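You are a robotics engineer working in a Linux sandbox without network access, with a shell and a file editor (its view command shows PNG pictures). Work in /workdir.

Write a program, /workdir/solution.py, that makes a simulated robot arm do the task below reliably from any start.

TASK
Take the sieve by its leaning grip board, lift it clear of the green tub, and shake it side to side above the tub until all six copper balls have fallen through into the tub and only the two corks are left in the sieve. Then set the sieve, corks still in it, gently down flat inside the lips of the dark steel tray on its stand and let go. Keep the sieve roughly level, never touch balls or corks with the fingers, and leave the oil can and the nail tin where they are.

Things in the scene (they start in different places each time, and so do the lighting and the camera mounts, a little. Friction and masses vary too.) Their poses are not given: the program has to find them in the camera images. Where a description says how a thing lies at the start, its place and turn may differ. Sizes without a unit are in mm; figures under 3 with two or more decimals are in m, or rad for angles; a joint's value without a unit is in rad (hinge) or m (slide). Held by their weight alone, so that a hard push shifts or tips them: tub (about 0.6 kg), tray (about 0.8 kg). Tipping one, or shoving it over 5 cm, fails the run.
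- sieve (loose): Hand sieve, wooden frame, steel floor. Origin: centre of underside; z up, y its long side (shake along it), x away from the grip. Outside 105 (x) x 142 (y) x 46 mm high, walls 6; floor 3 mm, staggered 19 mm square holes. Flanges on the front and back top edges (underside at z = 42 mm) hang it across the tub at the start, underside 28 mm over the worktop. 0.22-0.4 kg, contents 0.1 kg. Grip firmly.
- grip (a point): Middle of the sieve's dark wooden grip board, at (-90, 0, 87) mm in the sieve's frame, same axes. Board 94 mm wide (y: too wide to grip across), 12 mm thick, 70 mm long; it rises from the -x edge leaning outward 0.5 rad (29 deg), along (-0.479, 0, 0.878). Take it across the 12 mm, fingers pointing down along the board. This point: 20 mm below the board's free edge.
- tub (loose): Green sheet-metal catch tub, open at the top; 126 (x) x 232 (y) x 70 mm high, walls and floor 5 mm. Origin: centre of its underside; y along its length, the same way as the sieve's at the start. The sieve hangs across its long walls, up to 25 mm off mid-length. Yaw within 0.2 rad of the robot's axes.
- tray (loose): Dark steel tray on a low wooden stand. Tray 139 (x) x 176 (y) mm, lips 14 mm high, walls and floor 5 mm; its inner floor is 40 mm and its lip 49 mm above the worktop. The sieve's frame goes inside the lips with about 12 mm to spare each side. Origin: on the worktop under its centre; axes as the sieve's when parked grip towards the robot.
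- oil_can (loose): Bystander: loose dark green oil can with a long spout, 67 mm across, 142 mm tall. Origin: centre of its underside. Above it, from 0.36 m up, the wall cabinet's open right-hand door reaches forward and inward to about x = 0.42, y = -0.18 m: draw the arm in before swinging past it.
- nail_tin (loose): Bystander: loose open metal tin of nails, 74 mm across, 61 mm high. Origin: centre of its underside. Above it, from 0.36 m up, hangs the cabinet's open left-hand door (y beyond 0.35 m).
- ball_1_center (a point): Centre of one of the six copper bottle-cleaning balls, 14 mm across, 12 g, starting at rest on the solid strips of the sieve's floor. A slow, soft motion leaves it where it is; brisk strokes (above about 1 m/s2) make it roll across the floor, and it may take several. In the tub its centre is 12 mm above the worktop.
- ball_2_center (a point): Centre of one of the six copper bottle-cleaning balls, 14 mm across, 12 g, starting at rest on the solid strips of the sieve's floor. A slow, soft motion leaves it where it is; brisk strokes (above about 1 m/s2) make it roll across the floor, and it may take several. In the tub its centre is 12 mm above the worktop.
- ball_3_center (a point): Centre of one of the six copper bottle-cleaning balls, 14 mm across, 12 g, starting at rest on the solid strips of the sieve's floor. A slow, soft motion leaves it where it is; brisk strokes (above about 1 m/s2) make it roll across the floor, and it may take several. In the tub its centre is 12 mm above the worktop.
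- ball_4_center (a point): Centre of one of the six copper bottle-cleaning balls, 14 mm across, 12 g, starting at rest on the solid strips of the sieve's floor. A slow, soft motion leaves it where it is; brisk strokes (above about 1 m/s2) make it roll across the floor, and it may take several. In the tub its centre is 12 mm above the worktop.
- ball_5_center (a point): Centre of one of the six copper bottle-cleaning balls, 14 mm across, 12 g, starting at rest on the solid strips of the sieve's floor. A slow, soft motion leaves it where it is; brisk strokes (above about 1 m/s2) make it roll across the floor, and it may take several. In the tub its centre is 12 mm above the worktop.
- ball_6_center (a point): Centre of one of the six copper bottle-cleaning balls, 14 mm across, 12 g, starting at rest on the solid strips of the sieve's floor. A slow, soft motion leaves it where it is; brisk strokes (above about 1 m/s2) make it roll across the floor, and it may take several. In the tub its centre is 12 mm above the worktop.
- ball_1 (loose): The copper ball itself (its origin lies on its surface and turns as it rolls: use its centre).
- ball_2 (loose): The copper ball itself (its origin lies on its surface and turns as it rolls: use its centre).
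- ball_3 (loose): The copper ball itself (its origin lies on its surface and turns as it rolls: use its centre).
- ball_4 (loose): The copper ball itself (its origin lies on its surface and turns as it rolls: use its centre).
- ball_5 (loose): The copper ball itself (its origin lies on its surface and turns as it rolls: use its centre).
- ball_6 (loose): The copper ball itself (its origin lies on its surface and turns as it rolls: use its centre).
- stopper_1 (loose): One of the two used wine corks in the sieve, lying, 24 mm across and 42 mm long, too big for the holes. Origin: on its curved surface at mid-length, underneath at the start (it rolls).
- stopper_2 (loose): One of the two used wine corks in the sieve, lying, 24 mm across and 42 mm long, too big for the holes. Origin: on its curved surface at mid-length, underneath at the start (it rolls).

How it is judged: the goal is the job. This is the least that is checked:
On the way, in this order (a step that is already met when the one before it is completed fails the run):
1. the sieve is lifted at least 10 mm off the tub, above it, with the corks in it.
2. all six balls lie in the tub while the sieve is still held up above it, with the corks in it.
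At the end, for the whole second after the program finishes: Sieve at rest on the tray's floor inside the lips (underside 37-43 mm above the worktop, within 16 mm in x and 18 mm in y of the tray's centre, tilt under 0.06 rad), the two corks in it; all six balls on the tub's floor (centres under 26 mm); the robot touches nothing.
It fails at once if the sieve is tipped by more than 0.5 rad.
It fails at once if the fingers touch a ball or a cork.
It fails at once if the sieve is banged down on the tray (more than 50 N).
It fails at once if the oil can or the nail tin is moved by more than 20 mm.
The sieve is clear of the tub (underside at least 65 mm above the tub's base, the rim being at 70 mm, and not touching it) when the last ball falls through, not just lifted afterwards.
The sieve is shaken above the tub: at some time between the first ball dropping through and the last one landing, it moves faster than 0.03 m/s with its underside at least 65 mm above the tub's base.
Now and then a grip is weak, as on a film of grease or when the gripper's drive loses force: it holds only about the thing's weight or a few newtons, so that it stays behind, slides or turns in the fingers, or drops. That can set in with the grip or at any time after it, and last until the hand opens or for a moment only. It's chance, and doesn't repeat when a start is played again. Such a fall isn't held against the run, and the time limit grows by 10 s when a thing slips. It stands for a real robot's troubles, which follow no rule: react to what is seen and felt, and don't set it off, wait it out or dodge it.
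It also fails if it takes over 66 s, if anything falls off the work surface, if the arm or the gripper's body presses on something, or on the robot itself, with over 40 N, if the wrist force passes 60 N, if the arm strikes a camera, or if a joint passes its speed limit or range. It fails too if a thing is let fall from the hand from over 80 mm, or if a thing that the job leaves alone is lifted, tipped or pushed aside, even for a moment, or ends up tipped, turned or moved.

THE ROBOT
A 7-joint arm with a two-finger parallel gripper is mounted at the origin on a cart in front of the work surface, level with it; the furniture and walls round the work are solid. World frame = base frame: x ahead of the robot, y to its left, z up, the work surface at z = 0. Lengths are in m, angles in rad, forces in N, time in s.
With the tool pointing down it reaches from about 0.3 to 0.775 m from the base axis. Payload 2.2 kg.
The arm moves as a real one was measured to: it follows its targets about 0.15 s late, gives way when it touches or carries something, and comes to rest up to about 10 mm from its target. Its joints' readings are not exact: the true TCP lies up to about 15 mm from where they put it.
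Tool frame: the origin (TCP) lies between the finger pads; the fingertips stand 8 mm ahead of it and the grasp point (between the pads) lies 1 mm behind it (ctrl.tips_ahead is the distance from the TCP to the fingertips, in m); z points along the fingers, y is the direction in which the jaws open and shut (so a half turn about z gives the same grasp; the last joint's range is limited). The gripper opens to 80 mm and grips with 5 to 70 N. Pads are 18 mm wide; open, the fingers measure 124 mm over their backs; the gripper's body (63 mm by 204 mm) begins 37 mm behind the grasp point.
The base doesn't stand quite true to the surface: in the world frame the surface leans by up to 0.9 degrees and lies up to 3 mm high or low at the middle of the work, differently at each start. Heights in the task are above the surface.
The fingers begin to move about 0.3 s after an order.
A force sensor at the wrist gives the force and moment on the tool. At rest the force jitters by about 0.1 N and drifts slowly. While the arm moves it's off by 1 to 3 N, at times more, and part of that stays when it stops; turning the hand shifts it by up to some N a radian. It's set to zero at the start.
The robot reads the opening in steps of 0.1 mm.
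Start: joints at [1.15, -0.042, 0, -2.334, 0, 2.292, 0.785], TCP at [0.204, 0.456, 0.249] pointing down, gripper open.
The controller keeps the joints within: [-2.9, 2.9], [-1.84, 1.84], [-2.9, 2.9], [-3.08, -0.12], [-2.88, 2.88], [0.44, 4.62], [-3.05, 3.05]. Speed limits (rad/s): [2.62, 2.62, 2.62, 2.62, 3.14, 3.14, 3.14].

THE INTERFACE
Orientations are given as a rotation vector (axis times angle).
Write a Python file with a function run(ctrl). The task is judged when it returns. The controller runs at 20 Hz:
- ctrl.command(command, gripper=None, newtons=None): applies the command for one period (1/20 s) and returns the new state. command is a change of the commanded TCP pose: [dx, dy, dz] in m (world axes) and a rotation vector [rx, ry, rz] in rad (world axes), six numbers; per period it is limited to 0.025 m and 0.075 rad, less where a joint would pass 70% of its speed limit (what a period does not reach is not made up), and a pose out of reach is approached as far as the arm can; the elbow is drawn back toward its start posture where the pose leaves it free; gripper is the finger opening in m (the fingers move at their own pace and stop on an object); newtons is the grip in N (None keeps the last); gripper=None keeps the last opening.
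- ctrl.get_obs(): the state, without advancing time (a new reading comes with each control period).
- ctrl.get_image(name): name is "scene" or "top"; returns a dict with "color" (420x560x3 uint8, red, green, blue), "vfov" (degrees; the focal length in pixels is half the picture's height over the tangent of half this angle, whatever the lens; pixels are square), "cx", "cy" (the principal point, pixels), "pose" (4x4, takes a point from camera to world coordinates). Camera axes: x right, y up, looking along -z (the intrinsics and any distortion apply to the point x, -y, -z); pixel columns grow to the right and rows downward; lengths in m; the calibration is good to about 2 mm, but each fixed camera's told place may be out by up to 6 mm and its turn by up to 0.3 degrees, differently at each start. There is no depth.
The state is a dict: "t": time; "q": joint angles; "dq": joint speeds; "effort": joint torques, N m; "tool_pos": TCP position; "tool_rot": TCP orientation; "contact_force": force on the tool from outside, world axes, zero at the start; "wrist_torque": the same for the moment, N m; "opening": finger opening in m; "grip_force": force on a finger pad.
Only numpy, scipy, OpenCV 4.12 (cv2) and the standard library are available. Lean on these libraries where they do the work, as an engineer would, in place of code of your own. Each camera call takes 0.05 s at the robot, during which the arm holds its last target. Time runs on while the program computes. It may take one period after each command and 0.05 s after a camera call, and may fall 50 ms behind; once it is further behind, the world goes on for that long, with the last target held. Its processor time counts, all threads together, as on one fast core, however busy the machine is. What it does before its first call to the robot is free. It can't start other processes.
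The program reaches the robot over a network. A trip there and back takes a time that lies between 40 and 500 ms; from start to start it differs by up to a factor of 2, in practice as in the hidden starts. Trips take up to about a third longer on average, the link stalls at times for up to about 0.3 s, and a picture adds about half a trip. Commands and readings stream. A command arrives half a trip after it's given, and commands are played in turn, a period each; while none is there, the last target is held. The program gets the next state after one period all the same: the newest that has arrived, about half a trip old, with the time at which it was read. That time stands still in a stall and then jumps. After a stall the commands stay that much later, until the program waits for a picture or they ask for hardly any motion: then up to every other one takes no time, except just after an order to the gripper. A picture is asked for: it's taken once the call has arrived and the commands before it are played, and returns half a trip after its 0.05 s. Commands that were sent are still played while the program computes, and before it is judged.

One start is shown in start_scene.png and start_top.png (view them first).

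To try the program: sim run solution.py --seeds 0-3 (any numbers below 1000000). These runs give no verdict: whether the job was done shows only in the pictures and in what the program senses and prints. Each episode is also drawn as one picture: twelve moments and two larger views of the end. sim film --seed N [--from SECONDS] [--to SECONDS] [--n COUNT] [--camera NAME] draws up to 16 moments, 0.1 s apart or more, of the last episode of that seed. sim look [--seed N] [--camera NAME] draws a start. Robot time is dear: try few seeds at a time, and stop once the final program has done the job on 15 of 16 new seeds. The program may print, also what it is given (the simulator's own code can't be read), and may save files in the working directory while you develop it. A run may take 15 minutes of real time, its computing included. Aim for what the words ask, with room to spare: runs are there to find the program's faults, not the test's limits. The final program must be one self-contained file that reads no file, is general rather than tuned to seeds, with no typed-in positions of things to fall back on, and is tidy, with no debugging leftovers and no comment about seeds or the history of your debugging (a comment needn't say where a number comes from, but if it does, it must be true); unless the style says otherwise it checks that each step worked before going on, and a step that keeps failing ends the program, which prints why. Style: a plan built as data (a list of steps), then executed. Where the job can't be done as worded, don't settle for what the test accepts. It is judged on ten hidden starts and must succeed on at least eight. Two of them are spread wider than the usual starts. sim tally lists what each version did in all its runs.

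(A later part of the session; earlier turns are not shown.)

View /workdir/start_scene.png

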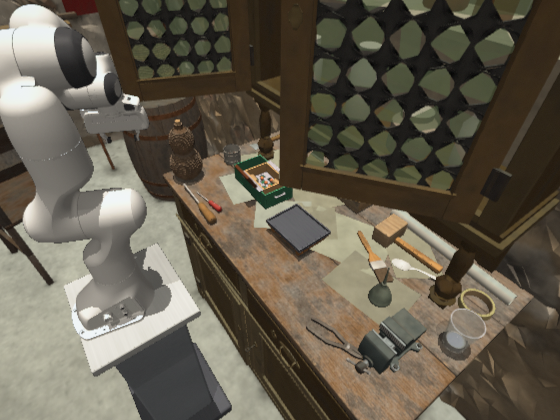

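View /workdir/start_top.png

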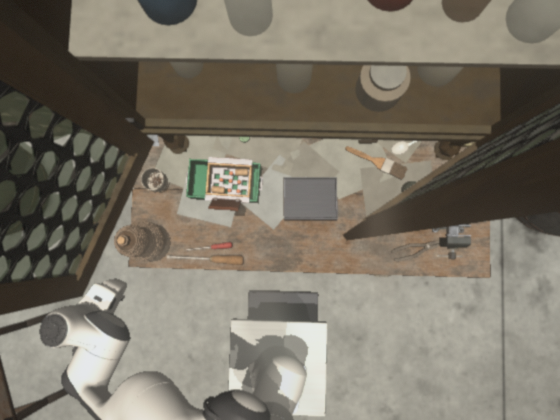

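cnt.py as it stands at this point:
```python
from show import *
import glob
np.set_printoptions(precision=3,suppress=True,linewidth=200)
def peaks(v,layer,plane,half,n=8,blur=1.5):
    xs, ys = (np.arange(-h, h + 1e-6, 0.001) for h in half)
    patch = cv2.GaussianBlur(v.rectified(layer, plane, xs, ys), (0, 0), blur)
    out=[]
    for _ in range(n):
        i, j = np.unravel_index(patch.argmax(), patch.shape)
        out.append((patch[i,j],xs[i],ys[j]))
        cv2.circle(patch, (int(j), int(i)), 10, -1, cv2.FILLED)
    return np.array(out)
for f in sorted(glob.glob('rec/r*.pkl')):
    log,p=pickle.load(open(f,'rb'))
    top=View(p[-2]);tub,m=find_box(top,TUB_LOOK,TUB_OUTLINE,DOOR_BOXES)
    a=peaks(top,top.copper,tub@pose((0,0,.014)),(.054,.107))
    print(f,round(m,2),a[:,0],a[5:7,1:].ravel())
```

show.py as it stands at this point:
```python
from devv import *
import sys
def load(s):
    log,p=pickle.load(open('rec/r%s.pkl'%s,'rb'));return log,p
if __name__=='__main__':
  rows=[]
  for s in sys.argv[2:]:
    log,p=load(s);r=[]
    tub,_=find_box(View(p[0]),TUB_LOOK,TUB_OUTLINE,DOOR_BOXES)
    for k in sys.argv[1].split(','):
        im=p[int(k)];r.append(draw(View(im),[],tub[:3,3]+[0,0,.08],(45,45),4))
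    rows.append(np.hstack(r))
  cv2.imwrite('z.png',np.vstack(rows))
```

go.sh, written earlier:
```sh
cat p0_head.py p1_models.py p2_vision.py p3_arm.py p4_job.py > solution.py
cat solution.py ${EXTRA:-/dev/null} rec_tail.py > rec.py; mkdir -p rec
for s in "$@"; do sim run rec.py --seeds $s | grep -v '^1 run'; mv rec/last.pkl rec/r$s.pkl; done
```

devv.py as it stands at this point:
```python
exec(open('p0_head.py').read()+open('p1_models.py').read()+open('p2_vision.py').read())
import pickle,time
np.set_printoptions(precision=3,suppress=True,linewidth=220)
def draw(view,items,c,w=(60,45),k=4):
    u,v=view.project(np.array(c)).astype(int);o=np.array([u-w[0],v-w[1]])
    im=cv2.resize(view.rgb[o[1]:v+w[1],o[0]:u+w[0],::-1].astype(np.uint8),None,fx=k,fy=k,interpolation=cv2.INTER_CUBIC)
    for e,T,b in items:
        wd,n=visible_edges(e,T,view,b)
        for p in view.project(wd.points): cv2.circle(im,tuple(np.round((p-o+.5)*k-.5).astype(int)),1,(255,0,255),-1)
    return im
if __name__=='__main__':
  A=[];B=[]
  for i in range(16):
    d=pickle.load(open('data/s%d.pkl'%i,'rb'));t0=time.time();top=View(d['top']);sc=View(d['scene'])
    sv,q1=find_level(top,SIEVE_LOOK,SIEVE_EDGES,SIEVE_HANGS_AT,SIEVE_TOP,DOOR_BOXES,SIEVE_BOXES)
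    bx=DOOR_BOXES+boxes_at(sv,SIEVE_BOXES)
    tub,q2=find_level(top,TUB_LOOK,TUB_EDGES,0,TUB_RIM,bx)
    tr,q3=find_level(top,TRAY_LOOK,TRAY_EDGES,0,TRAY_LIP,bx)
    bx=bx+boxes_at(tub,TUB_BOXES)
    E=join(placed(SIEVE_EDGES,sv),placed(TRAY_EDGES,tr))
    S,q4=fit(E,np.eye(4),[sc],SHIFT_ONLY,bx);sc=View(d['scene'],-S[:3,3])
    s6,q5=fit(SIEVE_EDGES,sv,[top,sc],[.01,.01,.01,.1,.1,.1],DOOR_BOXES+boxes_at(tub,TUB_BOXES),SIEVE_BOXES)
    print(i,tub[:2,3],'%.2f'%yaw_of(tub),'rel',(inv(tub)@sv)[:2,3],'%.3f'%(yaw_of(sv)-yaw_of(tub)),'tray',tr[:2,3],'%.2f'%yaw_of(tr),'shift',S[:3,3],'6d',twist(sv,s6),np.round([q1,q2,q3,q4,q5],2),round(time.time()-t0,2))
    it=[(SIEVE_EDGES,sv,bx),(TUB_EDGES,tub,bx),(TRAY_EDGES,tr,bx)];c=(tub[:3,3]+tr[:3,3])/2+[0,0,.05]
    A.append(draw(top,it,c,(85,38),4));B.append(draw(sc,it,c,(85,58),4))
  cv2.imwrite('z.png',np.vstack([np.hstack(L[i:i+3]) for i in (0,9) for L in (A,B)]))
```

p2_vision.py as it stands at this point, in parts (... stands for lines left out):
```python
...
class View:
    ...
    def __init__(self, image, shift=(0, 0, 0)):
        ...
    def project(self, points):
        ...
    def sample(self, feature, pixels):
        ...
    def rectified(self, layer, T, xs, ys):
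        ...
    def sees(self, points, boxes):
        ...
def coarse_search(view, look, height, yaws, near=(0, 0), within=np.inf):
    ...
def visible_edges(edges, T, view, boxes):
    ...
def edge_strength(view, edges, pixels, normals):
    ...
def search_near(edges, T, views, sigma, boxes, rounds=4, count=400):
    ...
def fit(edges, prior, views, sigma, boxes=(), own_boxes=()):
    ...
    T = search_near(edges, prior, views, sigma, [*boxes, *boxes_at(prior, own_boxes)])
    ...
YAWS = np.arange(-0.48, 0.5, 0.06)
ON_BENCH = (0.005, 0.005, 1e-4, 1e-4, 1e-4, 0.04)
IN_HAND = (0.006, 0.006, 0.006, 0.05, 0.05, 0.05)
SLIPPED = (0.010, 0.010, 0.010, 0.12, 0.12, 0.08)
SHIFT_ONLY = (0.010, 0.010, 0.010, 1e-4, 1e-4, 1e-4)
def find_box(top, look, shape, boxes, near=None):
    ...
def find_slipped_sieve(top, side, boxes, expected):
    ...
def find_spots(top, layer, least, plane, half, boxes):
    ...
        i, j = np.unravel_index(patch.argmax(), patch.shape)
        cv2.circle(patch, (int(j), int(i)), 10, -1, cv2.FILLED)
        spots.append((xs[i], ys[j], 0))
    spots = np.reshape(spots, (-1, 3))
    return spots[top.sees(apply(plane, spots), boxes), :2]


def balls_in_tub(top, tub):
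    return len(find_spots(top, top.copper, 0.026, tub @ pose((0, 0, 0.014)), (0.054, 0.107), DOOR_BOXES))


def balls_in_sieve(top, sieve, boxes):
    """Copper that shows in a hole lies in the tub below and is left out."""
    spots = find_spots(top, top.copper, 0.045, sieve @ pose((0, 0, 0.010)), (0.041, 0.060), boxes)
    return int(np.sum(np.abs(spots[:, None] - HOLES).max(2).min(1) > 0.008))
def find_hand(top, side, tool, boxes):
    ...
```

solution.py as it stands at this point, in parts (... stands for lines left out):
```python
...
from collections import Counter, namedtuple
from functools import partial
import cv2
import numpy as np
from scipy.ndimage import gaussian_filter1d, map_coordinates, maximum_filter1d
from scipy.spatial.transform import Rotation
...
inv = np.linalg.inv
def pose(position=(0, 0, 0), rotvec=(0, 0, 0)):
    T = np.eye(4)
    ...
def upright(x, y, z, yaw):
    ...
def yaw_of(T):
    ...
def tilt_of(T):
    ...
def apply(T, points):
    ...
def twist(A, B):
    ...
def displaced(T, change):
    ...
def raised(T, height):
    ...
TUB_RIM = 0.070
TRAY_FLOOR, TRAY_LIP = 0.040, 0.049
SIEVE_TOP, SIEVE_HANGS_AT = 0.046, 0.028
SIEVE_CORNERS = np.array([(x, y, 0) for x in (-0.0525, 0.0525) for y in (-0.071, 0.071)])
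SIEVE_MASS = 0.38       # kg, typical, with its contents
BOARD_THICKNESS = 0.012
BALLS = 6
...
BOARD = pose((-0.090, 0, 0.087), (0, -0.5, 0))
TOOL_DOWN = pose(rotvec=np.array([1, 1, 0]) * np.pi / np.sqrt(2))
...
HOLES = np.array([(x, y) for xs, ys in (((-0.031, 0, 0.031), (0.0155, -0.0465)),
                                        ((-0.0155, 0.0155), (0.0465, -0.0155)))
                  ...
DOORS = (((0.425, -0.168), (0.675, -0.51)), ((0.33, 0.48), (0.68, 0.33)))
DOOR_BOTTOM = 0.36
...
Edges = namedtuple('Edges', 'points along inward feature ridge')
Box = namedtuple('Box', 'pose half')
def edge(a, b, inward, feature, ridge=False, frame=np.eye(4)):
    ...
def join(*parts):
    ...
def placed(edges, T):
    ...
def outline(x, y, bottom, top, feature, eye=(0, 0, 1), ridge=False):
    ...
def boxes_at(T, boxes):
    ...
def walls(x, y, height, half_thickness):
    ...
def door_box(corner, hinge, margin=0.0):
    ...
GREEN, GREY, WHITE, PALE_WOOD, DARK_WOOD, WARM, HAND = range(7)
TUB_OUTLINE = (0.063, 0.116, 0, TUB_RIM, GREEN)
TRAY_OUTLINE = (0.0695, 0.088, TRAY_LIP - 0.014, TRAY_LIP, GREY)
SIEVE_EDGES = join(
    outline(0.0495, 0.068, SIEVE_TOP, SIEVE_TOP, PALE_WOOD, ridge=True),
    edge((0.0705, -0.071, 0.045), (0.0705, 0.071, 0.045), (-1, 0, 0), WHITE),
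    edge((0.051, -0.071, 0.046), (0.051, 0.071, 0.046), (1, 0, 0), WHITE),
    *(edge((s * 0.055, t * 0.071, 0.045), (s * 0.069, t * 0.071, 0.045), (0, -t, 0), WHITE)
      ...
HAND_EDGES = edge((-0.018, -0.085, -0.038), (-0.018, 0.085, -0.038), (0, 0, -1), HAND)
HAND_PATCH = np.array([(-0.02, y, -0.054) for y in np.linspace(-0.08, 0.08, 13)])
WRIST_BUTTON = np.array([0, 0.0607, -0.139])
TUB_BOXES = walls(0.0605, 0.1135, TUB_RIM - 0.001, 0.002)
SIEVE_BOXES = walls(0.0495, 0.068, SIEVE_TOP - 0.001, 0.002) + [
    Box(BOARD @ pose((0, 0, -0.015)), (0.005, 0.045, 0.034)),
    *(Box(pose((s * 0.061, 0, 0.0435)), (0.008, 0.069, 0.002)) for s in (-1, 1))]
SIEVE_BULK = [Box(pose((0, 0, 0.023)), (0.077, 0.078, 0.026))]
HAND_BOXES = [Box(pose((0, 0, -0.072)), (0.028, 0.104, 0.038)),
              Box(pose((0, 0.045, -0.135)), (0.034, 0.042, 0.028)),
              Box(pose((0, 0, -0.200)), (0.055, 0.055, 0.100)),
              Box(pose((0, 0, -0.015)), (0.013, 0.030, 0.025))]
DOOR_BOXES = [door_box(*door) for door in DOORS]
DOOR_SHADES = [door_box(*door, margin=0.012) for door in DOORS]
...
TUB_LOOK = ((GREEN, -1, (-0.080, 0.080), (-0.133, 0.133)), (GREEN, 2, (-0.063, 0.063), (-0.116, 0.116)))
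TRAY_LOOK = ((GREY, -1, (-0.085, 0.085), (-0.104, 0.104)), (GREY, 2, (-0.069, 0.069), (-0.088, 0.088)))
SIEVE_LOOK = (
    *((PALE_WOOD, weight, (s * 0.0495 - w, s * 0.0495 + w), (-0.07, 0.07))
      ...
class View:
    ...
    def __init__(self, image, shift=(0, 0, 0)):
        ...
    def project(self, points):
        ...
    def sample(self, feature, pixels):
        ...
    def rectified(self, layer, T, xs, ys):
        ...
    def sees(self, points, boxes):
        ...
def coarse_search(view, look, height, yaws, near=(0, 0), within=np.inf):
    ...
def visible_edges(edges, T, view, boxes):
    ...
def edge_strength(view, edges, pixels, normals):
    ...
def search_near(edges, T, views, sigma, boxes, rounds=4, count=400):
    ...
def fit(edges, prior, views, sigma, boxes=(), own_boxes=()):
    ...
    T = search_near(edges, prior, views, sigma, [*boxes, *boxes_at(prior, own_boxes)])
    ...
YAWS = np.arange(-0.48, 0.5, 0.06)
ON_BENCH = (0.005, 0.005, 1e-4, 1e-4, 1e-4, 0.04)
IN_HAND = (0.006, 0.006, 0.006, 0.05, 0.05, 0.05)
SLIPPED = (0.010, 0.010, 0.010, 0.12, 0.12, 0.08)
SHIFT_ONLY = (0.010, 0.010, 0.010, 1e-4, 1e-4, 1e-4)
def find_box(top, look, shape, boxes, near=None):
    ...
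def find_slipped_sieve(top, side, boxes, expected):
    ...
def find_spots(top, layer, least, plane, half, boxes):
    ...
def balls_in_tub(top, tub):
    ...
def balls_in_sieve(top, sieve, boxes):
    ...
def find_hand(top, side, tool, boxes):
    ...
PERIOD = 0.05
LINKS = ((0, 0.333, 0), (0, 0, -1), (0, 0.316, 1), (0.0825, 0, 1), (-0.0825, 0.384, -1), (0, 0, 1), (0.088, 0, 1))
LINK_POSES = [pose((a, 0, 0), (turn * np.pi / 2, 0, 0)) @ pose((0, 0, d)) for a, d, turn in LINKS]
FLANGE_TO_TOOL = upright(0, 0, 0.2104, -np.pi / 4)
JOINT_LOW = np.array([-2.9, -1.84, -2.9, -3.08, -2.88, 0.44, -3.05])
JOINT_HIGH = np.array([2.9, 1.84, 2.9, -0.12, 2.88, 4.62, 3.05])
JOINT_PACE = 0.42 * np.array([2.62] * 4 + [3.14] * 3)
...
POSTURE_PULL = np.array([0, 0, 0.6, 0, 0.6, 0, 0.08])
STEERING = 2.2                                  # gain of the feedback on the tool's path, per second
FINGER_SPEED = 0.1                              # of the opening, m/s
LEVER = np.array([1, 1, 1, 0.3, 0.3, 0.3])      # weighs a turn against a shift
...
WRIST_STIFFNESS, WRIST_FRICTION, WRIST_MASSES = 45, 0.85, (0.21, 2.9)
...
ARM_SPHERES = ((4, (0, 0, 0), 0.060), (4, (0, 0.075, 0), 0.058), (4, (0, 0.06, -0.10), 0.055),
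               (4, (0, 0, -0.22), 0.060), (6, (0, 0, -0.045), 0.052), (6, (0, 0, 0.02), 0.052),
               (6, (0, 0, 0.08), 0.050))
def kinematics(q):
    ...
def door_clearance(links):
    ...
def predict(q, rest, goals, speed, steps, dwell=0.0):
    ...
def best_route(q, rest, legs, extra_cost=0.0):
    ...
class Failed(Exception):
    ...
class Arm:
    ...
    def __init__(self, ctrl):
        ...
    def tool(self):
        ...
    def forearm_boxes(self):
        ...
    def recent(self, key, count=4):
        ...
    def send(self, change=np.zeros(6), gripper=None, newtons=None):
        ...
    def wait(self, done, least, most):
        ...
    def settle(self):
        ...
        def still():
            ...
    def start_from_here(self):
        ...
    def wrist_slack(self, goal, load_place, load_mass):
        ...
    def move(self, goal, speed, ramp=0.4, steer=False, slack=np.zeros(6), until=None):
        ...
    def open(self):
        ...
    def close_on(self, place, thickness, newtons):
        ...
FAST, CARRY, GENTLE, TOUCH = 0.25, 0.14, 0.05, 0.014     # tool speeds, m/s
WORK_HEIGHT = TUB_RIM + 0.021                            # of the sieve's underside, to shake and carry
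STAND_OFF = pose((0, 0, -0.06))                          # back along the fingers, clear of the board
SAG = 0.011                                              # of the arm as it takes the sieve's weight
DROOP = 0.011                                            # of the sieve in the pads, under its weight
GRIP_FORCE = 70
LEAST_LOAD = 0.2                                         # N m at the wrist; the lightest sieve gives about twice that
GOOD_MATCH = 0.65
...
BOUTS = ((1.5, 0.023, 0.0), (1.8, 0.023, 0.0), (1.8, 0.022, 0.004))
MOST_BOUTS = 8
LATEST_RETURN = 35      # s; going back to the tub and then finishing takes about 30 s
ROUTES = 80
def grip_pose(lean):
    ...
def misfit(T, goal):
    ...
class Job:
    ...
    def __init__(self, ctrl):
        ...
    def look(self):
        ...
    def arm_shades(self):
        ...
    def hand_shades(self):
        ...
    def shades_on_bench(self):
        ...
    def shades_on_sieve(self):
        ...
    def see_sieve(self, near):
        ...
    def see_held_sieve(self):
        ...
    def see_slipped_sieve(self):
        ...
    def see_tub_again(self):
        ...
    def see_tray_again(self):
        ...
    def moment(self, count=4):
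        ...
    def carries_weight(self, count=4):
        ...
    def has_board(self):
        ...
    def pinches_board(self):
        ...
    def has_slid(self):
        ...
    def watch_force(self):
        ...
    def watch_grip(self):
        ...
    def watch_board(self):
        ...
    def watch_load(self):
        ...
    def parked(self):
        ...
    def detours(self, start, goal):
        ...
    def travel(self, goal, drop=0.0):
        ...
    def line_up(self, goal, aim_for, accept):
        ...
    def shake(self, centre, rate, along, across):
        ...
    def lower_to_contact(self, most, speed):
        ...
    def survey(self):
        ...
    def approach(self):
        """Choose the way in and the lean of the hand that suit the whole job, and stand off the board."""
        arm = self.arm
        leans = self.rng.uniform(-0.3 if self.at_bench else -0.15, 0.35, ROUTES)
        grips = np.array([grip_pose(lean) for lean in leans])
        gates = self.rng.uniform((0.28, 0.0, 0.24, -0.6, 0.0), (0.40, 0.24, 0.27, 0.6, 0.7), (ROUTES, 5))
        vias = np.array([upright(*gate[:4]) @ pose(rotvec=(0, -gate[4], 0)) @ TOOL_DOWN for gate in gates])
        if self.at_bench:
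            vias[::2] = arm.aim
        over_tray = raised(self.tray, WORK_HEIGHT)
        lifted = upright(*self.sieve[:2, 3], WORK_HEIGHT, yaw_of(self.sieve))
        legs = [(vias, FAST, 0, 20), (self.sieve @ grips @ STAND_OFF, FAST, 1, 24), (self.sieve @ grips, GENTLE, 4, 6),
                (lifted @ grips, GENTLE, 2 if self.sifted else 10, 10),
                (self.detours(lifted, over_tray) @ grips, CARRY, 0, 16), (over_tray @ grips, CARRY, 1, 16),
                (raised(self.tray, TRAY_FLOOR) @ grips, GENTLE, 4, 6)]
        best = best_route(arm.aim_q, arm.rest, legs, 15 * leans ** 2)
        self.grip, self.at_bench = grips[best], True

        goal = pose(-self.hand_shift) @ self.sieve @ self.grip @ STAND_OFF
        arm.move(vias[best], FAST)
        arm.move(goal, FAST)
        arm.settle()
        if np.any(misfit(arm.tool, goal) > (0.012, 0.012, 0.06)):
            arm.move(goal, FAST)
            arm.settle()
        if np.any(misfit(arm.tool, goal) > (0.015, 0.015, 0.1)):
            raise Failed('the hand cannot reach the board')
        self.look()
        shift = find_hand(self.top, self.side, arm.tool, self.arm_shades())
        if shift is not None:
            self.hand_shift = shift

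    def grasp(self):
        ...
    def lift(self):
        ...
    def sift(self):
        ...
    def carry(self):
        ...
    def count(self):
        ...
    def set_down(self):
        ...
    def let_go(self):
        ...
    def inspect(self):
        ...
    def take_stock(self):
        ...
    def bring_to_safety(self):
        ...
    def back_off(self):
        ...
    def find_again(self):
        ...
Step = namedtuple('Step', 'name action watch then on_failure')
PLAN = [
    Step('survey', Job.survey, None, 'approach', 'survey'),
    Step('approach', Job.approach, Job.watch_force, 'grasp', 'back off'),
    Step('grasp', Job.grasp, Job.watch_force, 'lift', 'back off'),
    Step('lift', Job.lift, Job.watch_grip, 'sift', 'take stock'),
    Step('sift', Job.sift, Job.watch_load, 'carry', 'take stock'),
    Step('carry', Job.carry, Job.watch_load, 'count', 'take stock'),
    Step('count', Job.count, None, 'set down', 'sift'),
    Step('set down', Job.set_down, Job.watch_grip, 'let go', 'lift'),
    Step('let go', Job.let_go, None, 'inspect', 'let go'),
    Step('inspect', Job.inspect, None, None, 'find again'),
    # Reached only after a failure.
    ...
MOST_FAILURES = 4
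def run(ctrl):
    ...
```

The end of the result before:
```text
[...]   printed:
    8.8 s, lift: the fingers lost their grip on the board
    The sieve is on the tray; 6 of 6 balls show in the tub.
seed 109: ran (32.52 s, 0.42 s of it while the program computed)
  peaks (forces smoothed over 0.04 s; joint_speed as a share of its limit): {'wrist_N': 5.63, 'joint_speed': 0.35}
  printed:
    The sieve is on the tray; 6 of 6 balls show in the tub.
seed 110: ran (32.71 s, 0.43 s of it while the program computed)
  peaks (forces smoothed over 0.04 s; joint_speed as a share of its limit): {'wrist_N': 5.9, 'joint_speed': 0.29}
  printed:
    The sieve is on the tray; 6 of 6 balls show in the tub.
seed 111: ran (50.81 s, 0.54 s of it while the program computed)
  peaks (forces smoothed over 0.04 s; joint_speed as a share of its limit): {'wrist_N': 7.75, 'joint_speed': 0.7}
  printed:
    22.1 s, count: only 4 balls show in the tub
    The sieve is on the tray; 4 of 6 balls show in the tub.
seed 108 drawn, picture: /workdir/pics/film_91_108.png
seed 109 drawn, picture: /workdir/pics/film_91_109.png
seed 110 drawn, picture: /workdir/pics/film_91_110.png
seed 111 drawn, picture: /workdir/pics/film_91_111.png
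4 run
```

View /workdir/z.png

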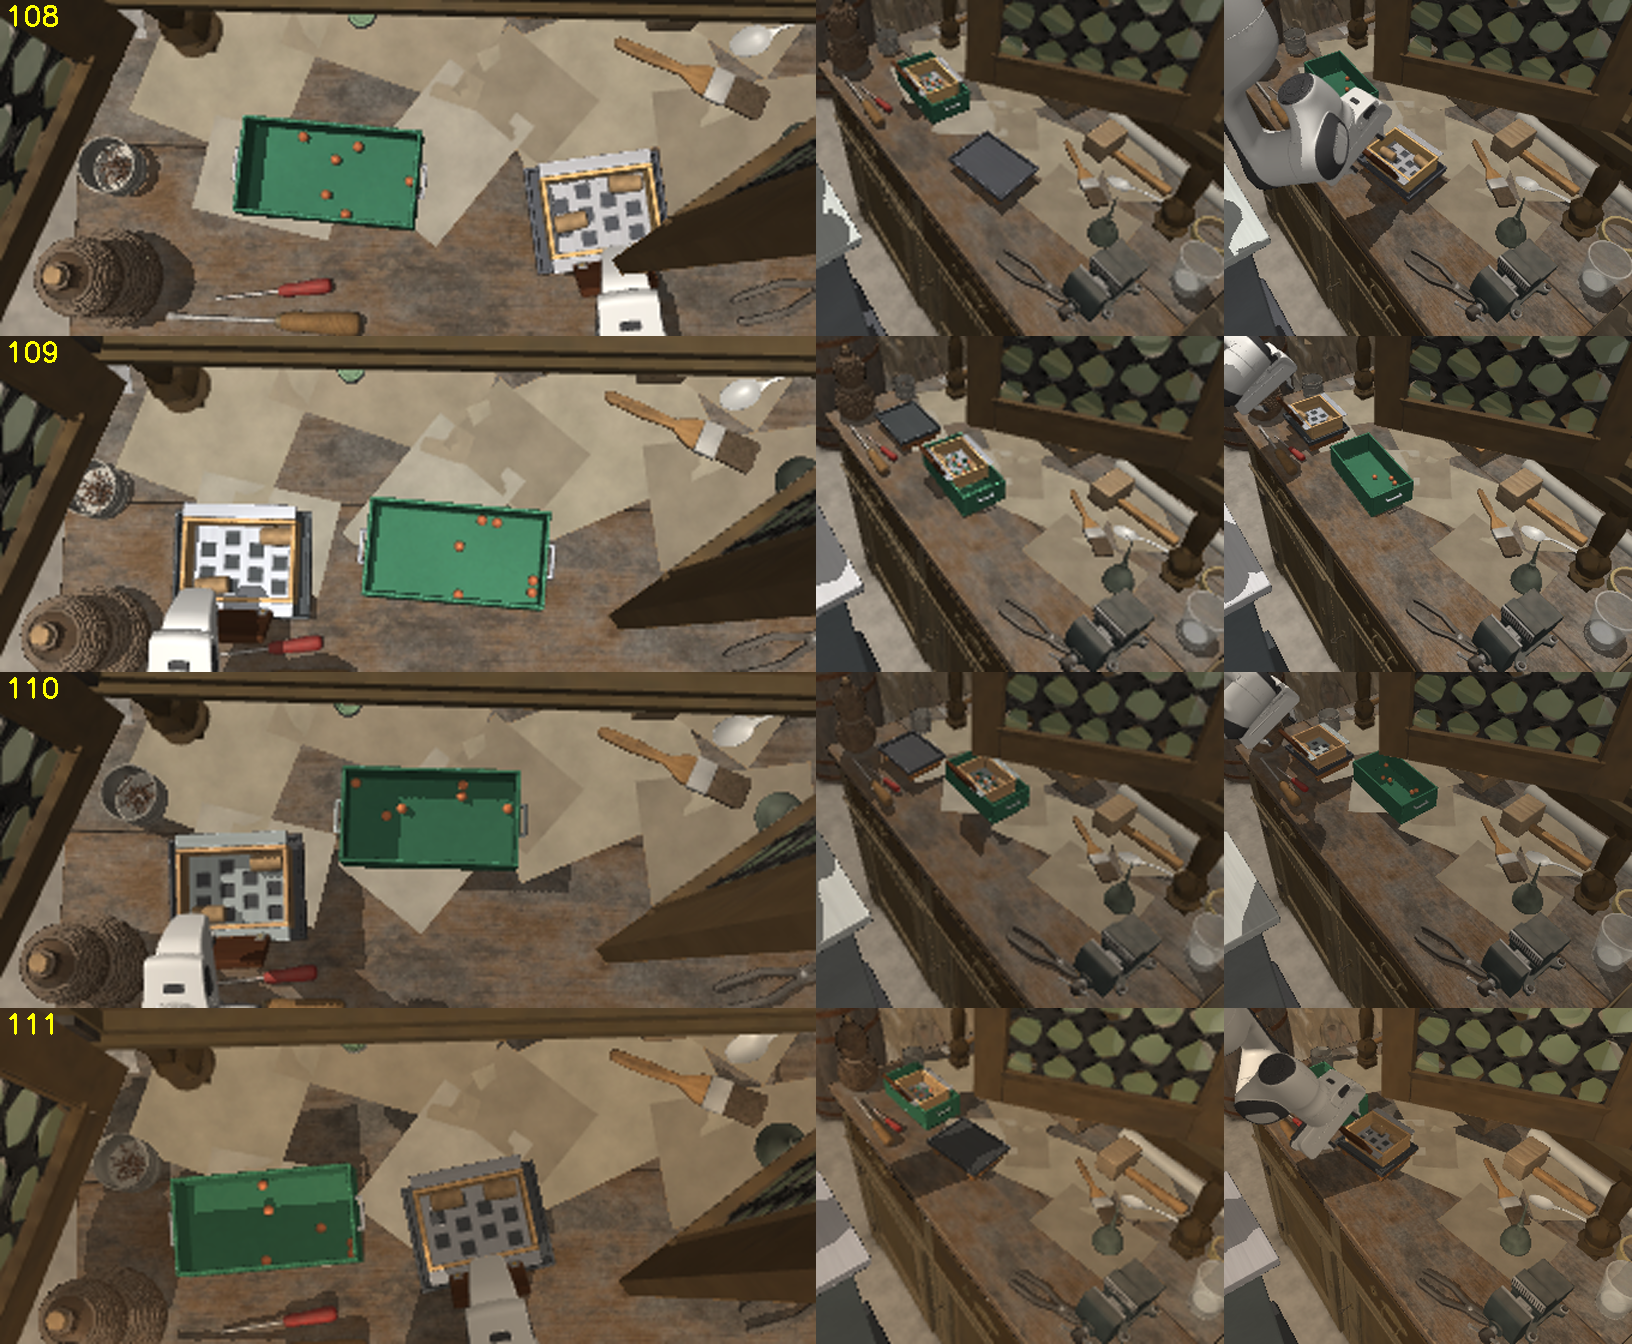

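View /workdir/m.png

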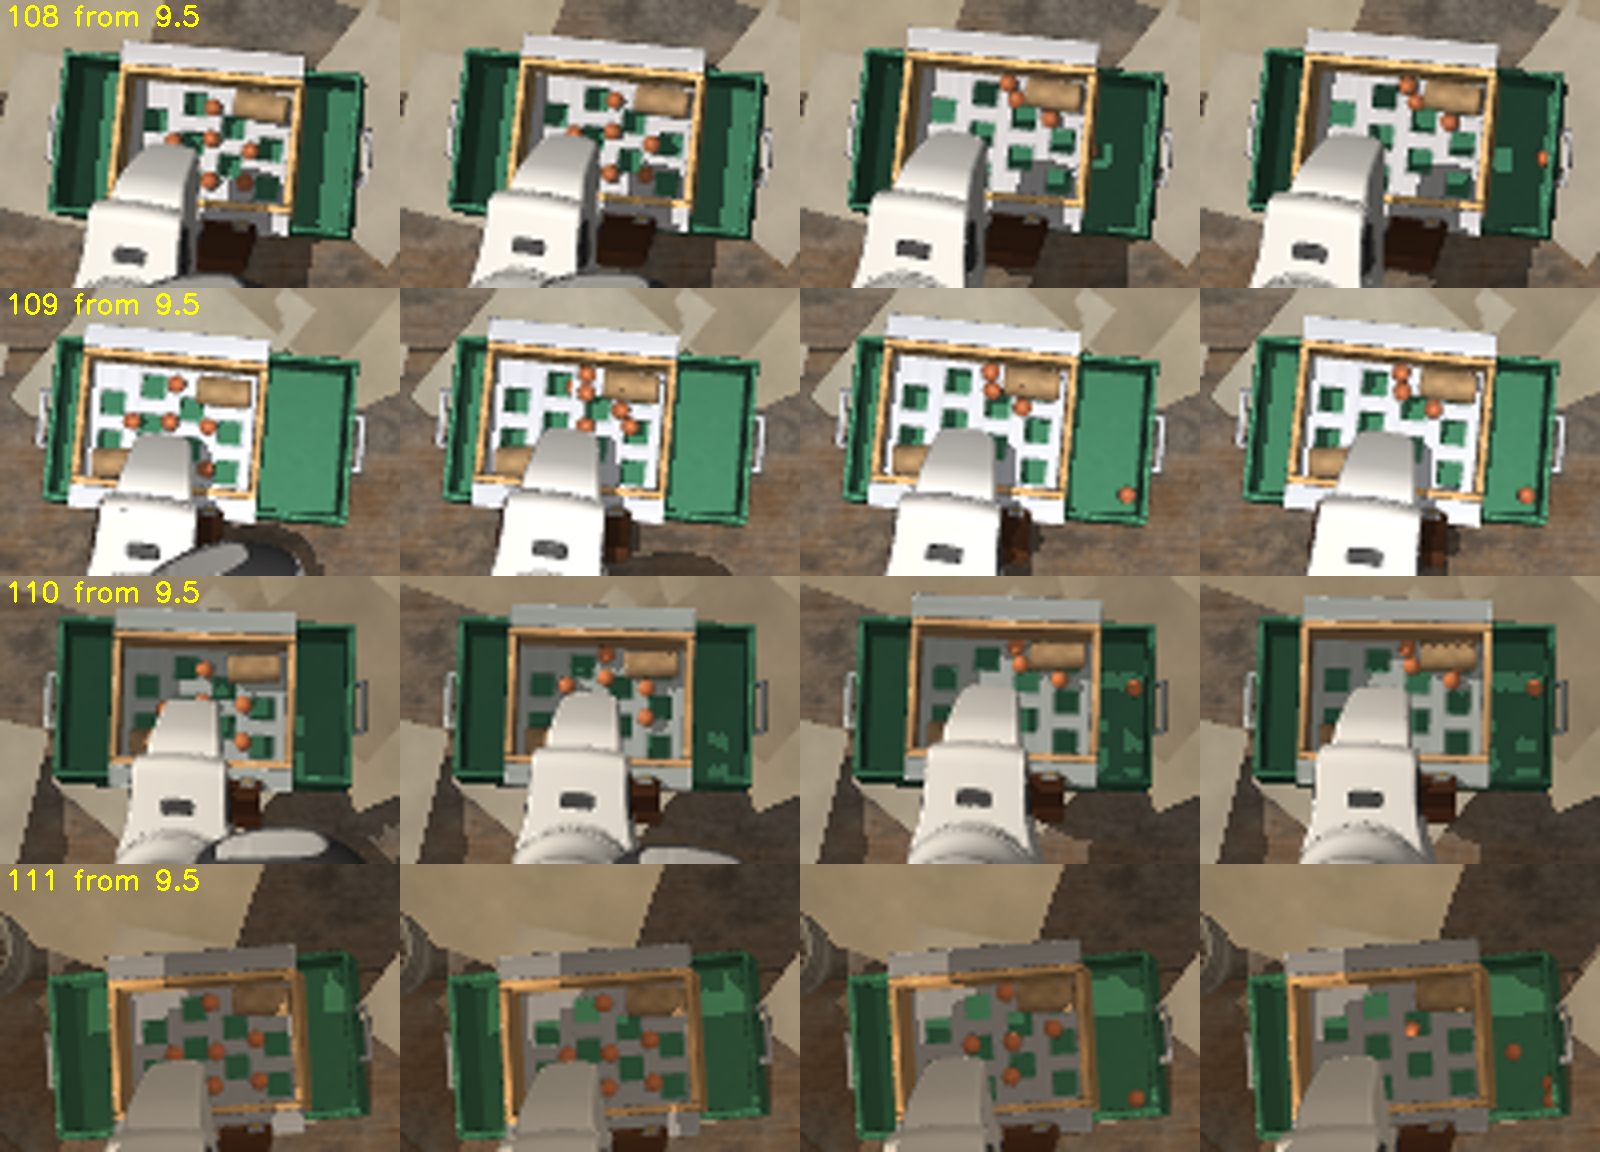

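```bash
cd /workdir && python3 - <<'E'
p='p2_vision.py';s=open(p).read()
s=s.replace('''def balls_in_tub(top, tub):
    return len(find_spots(top, top.copper, 0.026,''','''def balls_in_tub(top, tub):
    """The limit is low because a ball half hidden by a wall blends with the green round it."""
    return len(find_spots(top, top.copper, -0.03,''')
open(p,'w').write(s)
E
EXTRA=trace.py bash go.sh 111; python3 cnt.py | grep -v "tip\|weak" | cut -c1-90; python3 show.py 4,-4,-2 111
```

View /workdir/z.png

```text
seed 111: ran (33.32 s, 0.45 s of it while the program computed)
  peaks (forces smoothed over 0.04 s; joint_speed as a share of its limit): {'wrist_N': 7.74, 'joint_speed': 0.66}
  printed:
       lean 0.04 hand [0. 0. 0.] q [ 0.481  0.003 -0.032 -2.628 -1.319  2.891  0.876]
       off [1.963 2.904 0.113] F [ 0.729 -1.044  7.883]
       lift t=10.6 [-0.005 -0.009  0.085  0.003 -0.004 -0.013] load 0.67 balls 4 tcp on board [ 5.32   0.697 -5.151]
       sift t=18.2 2 2 [-0.001 -0.002  0.093 -0.008  0.002  0.002]
       set down t=29.0 [ 0.006  0.001  0.044  0.003 -0.03  -0.003] load -0.33 balls 0 tcp on board [ 5.077  2.136 -9.542]
    The sieve is on the tray; 6 of 6 balls show in the tub.
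       inspect t=32.0 [ 0.006  0.001  0.042 -0.007 -0.013 -0.001] load 0.05 balls 0 tcp on board [ 5.297  4.068 47.619]
seed 111 drawn, picture: /workdir/pics/film_92_111.png
rec/r0.pkl 1.0 [ 0.094  0.092  0.092  0.089  0.088  0.088 -0.085 -0.11 ] [-0.051  0.025 -0
rec/r1.pkl 0.95 [ 0.095  0.091  0.089  0.088  0.088  0.084 -0.116 -0.12 ] [-0.042 -0.104  
rec/r10.pkl 0.99 [ 0.092  0.092  0.089  0.086  0.083  0.082 -0.059 -0.06 ] [ 0.033  0.069 
rec/r11.pkl 0.84 [ 0.095  0.092  0.089  0.089  0.088  0.081 -0.08  -0.089] [ 0.051 -0.1   
rec/r111.pkl 0.98 [ 0.092  0.087  0.08   0.074  0.072  0.042 -0.107 -0.108] [ 0.04  -0.102
rec/r12.pkl 1.0 [ 0.096  0.095  0.092  0.092  0.088  0.085 -0.091 -0.113] [-0.049 -0.104 -
rec/r13.pkl 1.0 [ 0.093  0.09   0.089  0.089  0.082  0.076 -0.106 -0.107] [-0.048 -0.1    
rec/r14.pkl 0.83 [ 0.099  0.095  0.094  0.093  0.092  0.081 -0.089 -0.091] [ 0.008 -0.105 
rec/r15.pkl 0.96 [ 0.081  0.077  0.076  0.072  0.061  0.055 -0.086 -0.108] [-0.016 -0.075 
rec/r17.pkl 0.89 [ 0.081  0.079  0.078  0.077  0.046  0.038 -0.079 -0.086] [-0.035 -0.102 
rec/r2.pkl 0.92 [ 0.096  0.093  0.092  0.089  0.084  0.074 -0.101 -0.112] [0.047 0.09  0.0
rec/r28.pkl 1.0 [ 0.083  0.079  0.079  0.079  0.077  0.072 -0.116 -0.117] [ 0.049 -0.086  
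rec/r29.pkl 0.7 [ 0.089  0.088  0.087  0.084  0.084  0.083 -0.103 -0.117] [-0.001  0.04   
rec/r3.pkl 0.91 [ 0.096  0.089  0.086  0.085  0.084  0.077 -0.06  -0.123] [-0.048 -0.032  
rec/r35.pkl 1.0 [ 0.095  0.09   0.089  0.087  0.081  0.06  -0.034 -0.069] [-0.029  0.102 -
rec/r4.pkl 0.89 [ 0.077  0.077  0.075  0.073  0.065  0.061 -0.062 -0.105] [-0.028 -0.059  
rec/r43.pkl 1.0 [ 0.09   0.079  0.079  0.075  0.074  0.068 -0.122 -0.136] [-0.05  -0.025  
rec/r5.pkl 1.0 [ 0.077  0.076  0.075  0.075  0.062  0.06  -0.099 -0.142] [ 0.046 -0.026  0
rec/r6.pkl 1.0 [ 0.072  0.071  0.065  0.065  0.062  0.059 -0.076 -0.093] [ 0.027  0.009  0
rec/r7.pkl 0.92 [ 0.082  0.081  0.078  0.077  0.076  0.074 -0.06  -0.114] [-0.008  0.032  
rec/r8.pkl 1.0 [ 0.098  0.091  0.089  0.078  0.077  0.061 -0.11  -0.112] [-0.05  -0.103  0
rec/r9.pkl 0.97 [ 0.078  0.074  0.073  0.073  0.066  0.035 -0.112 -0.117] [-0.049 -0.017
```

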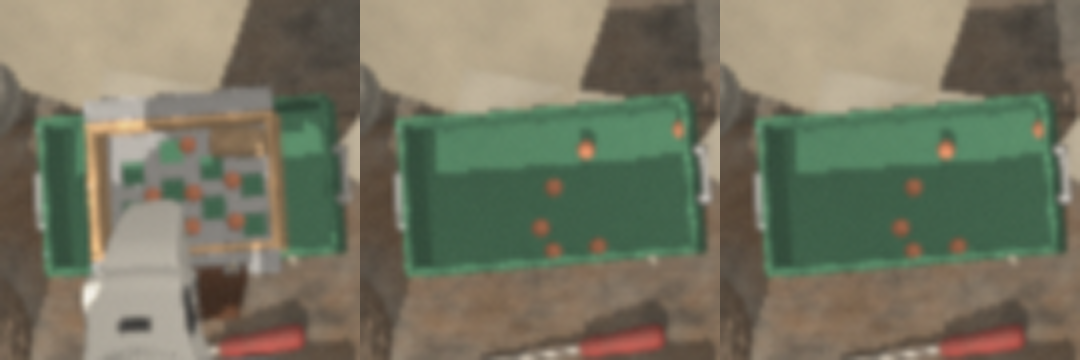

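```bash
cd /workdir && cat > hb.py <<'E'
exec(open('solution.py').read())
import pickle,glob
np.set_printoptions(precision=3,suppress=True,linewidth=200)
tiles=[]
for f in sorted(glob.glob('rec/r[0-9]*.pkl')):
    log,p=pickle.load(open(f,'rb'))
    top=View(p[2]);side=View(p[3]);o=log[min(p[3]['i'],len(log)-1)];tool=pose(o['tool_pos'],o['tool_rot'])
    button = tool @ pose(WRIST_BUTTON);button[:3, :3] = np.eye(3)
    grid = np.arange(-0.04, 0.0405, 0.001)
    grey = top.rectified(top.rgb.mean(2), button, grid, grid)
    filled = cv2.morphologyEx(grey, cv2.MORPH_CLOSE, np.ones((19, 19)))
    dark = cv2.GaussianBlur((filled - grey) * (filled > 0.85 * grey.max()), (0, 0), 3)
    dark *= np.hypot(*np.meshgrid(grid, grid)) < 0.028
    h=find_hand(top,side,tool,DOOR_SHADES)
    print(f,'max %.0f dark %.0f'%(grey.max(),dark.max()),None if h is None else h*1e3)
    t=cv2.resize(np.hstack([grey,dark*2])[::-1].clip(0,255).astype(np.uint8),None,fx=2,fy=2);cv2.putText(t,f[5:-4],(165,20),0,.6,255,1);tiles.append(t)
while len(tiles)%5:tiles.append(tiles[0]*0)
cv2.imwrite('z.png',np.vstack([np.hstack(tiles[i:i+5]) for i in range(0,len(tiles),5)]))
E
python3 hb.py
```

View /workdir/z.png

```text
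rec/r0.pkl max 242 dark 97 [-0.622  0.63   3.25 ]
rec/r1.pkl max 233 dark 105 [ -7.474   8.51  -12.75 ]
rec/r10.pkl max 238 dark 92 [-4.149  1.632  2.25 ]
rec/r11.pkl max 240 dark 105 [-11.892   0.845  -5.5  ]
rec/r111.pkl max 200 dark 7 None
rec/r12.pkl max 240 dark 94 [-3.796  4.906  0.   ]
rec/r13.pkl max 240 dark 94 [-2.862  2.032  2.75 ]
rec/r14.pkl max 245 dark 97 [-6.188  8.14  -2.75 ]
rec/r15.pkl max 235 dark 84 [-5.066  2.102  0.   ]
rec/r17.pkl max 219 dark 94 [-10.269   3.822  -3.75 ]
rec/r2.pkl max 244 dark 93 [-0.736  0.732  6.   ]
rec/r28.pkl max 239 dark 100 [-6.488  8.117 -6.25 ]
rec/r29.pkl max 240 dark 100 [ -7.758   2.408 -10.5  ]
rec/r3.pkl max 244 dark 89 [-4.826 -3.926  3.75 ]
rec/r35.pkl max 238 dark 89 [-5.505 -0.974 -9.5  ]
rec/r4.pkl max 241 dark 90 [-8.274 -0.056  1.75 ]
rec/r43.pkl max 241 dark 98 [-6.643  0.804  8.25 ]
rec/r5.pkl max 237 dark 95 [-4.289  2.366 -6.75 ]
rec/r6.pkl max 219 dark 89 [-4.89 -1.03  5.  ]
rec/r7.pkl max 225 dark 97 [-3.495  1.366  0.   ]
rec/r8.pkl max 241 dark 89 [-4.81  -0.422 -5.75 ]
rec/r9.pkl max 238 dark 95 [1.216 3.532 9.   ]
```

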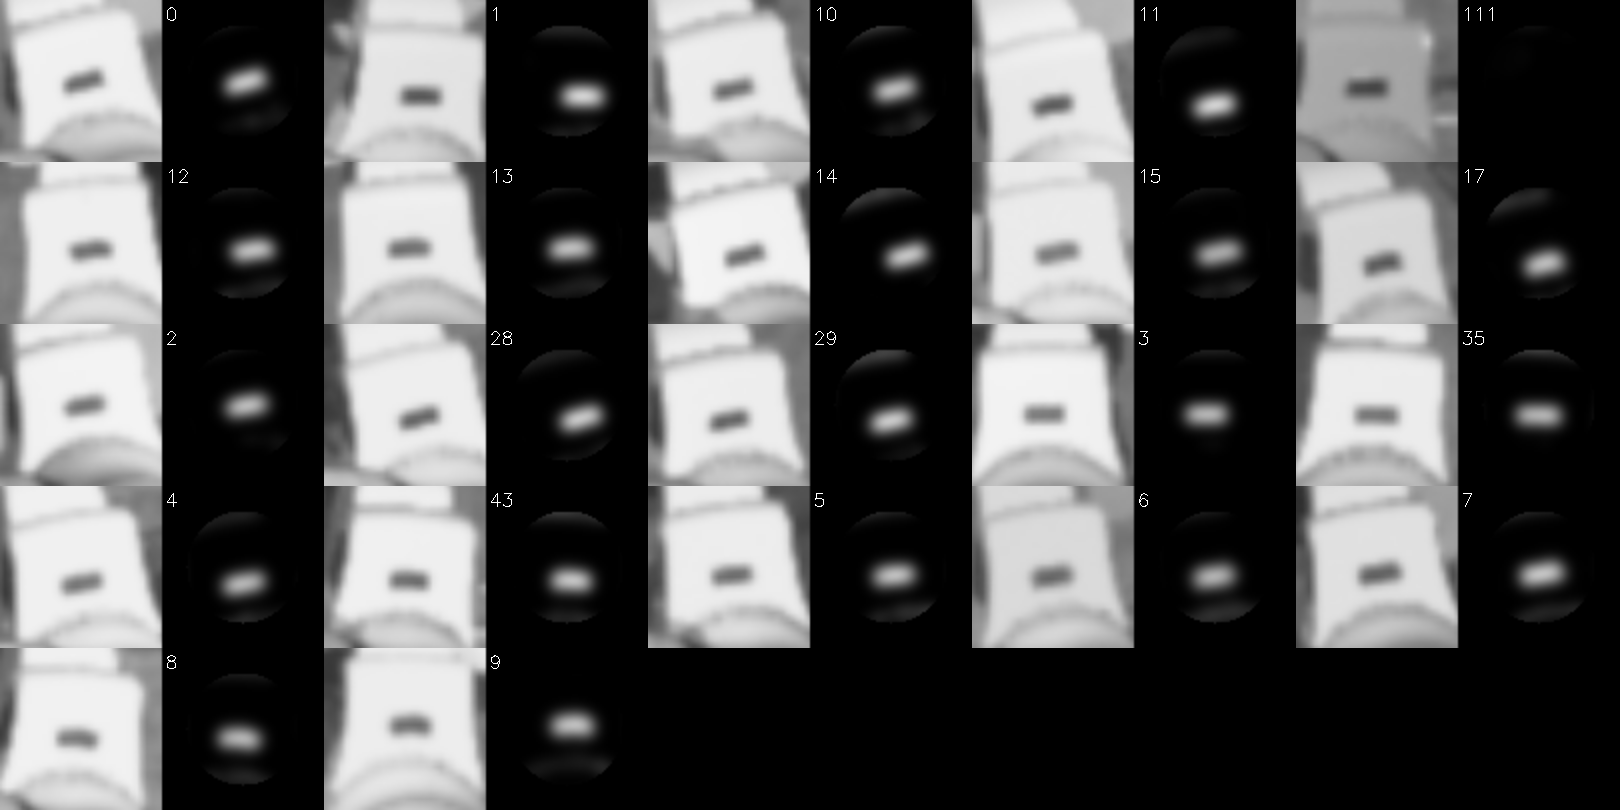

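```bash
cd /workdir && python3 hb.py > hb0.txt; python3 - <<'E'
p='p2_vision.py';s=open(p).read()
old='''    dark = cv2.GaussianBlur((filled - grey) * (filled > 0.85 * grey.max()), (0, 0), 3)
    dark *= np.hypot(*np.meshgrid(grid, grid)) < 0.028
'''
new='''    points = np.stack(np.meshgrid(grid, grid, [0.0], indexing='ij'), -1).reshape(-1, 3)
    searched = (np.linalg.norm(points, axis=1) < 0.028) & top.sees(apply(button, points), DOOR_SHADES)
    on_hand = searched.reshape(grey.shape) & (filled > 0.7 * np.median(grey))
    dark = cv2.GaussianBlur((filled - grey) * on_hand, (0, 0), 3)
'''
assert old in s
open(p,'w').write(s.replace(old,new))
p='p4_job.py';s=open(p).read()
old='''        if shift is not None:
'''
new='''        if shift is not None:       # else the open fingers have room for the error of the joints' reading
'''
assert old in s
open(p,'w').write(s.replace(old,new))
s=open('hb.py').read()
s=s.replace("    dark = cv2.GaussianBlur((filled - grey) * (filled > 0.85 * grey.max()), (0, 0), 3)\n    dark *= np.hypot(*np.meshgrid(grid, grid)) < 0.028\n","""    points = np.stack(np.meshgrid(grid, grid, [0.0], indexing='ij'), -1).reshape(-1, 3)
    searched = (np.linalg.norm(points, axis=1) < 0.028) & top.sees(apply(button, points), DOOR_SHADES)
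    on_hand = searched.reshape(grey.shape) & (filled > 0.7 * np.median(grey))
    dark = cv2.GaussianBlur((filled - grey) * on_hand, (0, 0), 3)
""")
open('hb.py','w').write(s)
E
cat p0_head.py p1_models.py p2_vision.py p3_arm.py p4_job.py > solution.py; python3 hb.py > hb1.txt; paste hb0.txt hb1.txt
```

View /workdir/z.png

```text
rec/r0.pkl max 242 dark 97 [-0.622  0.63   3.25 ]	rec/r0.pkl max 242 dark 97 [-0.622  0.63   3.25 ]
rec/r1.pkl max 233 dark 105 [ -7.474   8.51  -12.75 ]	rec/r1.pkl max 233 dark 105 [ -7.474   8.51  -12.75 ]
rec/r10.pkl max 238 dark 92 [-4.149  1.632  2.25 ]	rec/r10.pkl max 238 dark 92 [-4.149  1.632  2.25 ]
rec/r11.pkl max 240 dark 105 [-11.892   0.845  -5.5  ]	rec/r11.pkl max 240 dark 105 [-11.892   0.845  -5.5  ]
rec/r111.pkl max 200 dark 7 None	rec/r111.pkl max 200 dark 73 [-3.494 -6.405  7.75 ]
rec/r12.pkl max 240 dark 94 [-3.796  4.906  0.   ]	rec/r12.pkl max 240 dark 94 [-3.796  4.906  0.   ]
rec/r13.pkl max 240 dark 94 [-2.862  2.032  2.75 ]	rec/r13.pkl max 240 dark 94 [-2.862  2.032  2.75 ]
rec/r14.pkl max 245 dark 97 [-6.188  8.14  -2.75 ]	rec/r14.pkl max 245 dark 97 [-6.188  8.14  -2.75 ]
rec/r15.pkl max 235 dark 84 [-5.066  2.102  0.   ]	rec/r15.pkl max 235 dark 84 [-5.066  2.102  0.   ]
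rec/r17.pkl max 219 dark 94 [-10.269   3.822  -3.75 ]	rec/r17.pkl max 219 dark 94 [-10.269   3.822  -3.75 ]
rec/r2.pkl max 244 dark 93 [-0.736  0.732  6.   ]	rec/r2.pkl max 244 dark 93 [-0.736  0.732  6.   ]
rec/r28.pkl max 239 dark 100 [-6.488  8.117 -6.25 ]	rec/r28.pkl max 239 dark 100 [-6.488  8.117 -6.25 ]
rec/r29.pkl max 240 dark 100 [ -7.758   2.408 -10.5  ]	rec/r29.pkl max 240 dark 100 [ -7.758   2.408 -10.5  ]
rec/r3.pkl max 244 dark 89 [-4.826 -3.926  3.75 ]	rec/r3.pkl max 244 dark 89 [-4.826 -3.926  3.75 ]
rec/r35.pkl max 238 dark 89 [-5.505 -0.974 -9.5  ]	rec/r35.pkl max 238 dark 89 [-5.505 -0.974 -9.5  ]
rec/r4.pkl max 241 dark 90 [-8.274 -0.056  1.75 ]	rec/r4.pkl max 241 dark 90 [-8.274 -0.056  1.75 ]
rec/r43.pkl max 241 dark 98 [-6.643  0.804  8.25 ]	rec/r43.pkl max 241 dark 98 [-6.643  0.804  8.25 ]
rec/r5.pkl max 237 dark 95 [-4.289  2.366 -6.75 ]	rec/r5.pkl max 237 dark 95 [-4.289  2.366 -6.75 ]
rec/r6.pkl max 219 dark 89 [-4.89 -1.03  5.  ]	rec/r6.pkl max 219 dark 89 [-4.89 -1.03  5.  ]
rec/r7.pkl max 225 dark 97 [-3.495  1.366  0.   ]	rec/r7.pkl max 225 dark 97 [-3.495  1.366  0.   ]
rec/r8.pkl max 241 dark 89 [-4.81  -0.422 -5.75 ]	rec/r8.pkl max 241 dark 89 [-4.81  -0.422 -5.75 ]
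rec/r9.pkl max 238 dark 95 [1.216 3.532 9.   ]	rec/r9.pkl max 238 dark 95 [1.216 3.532 9.   ]
```

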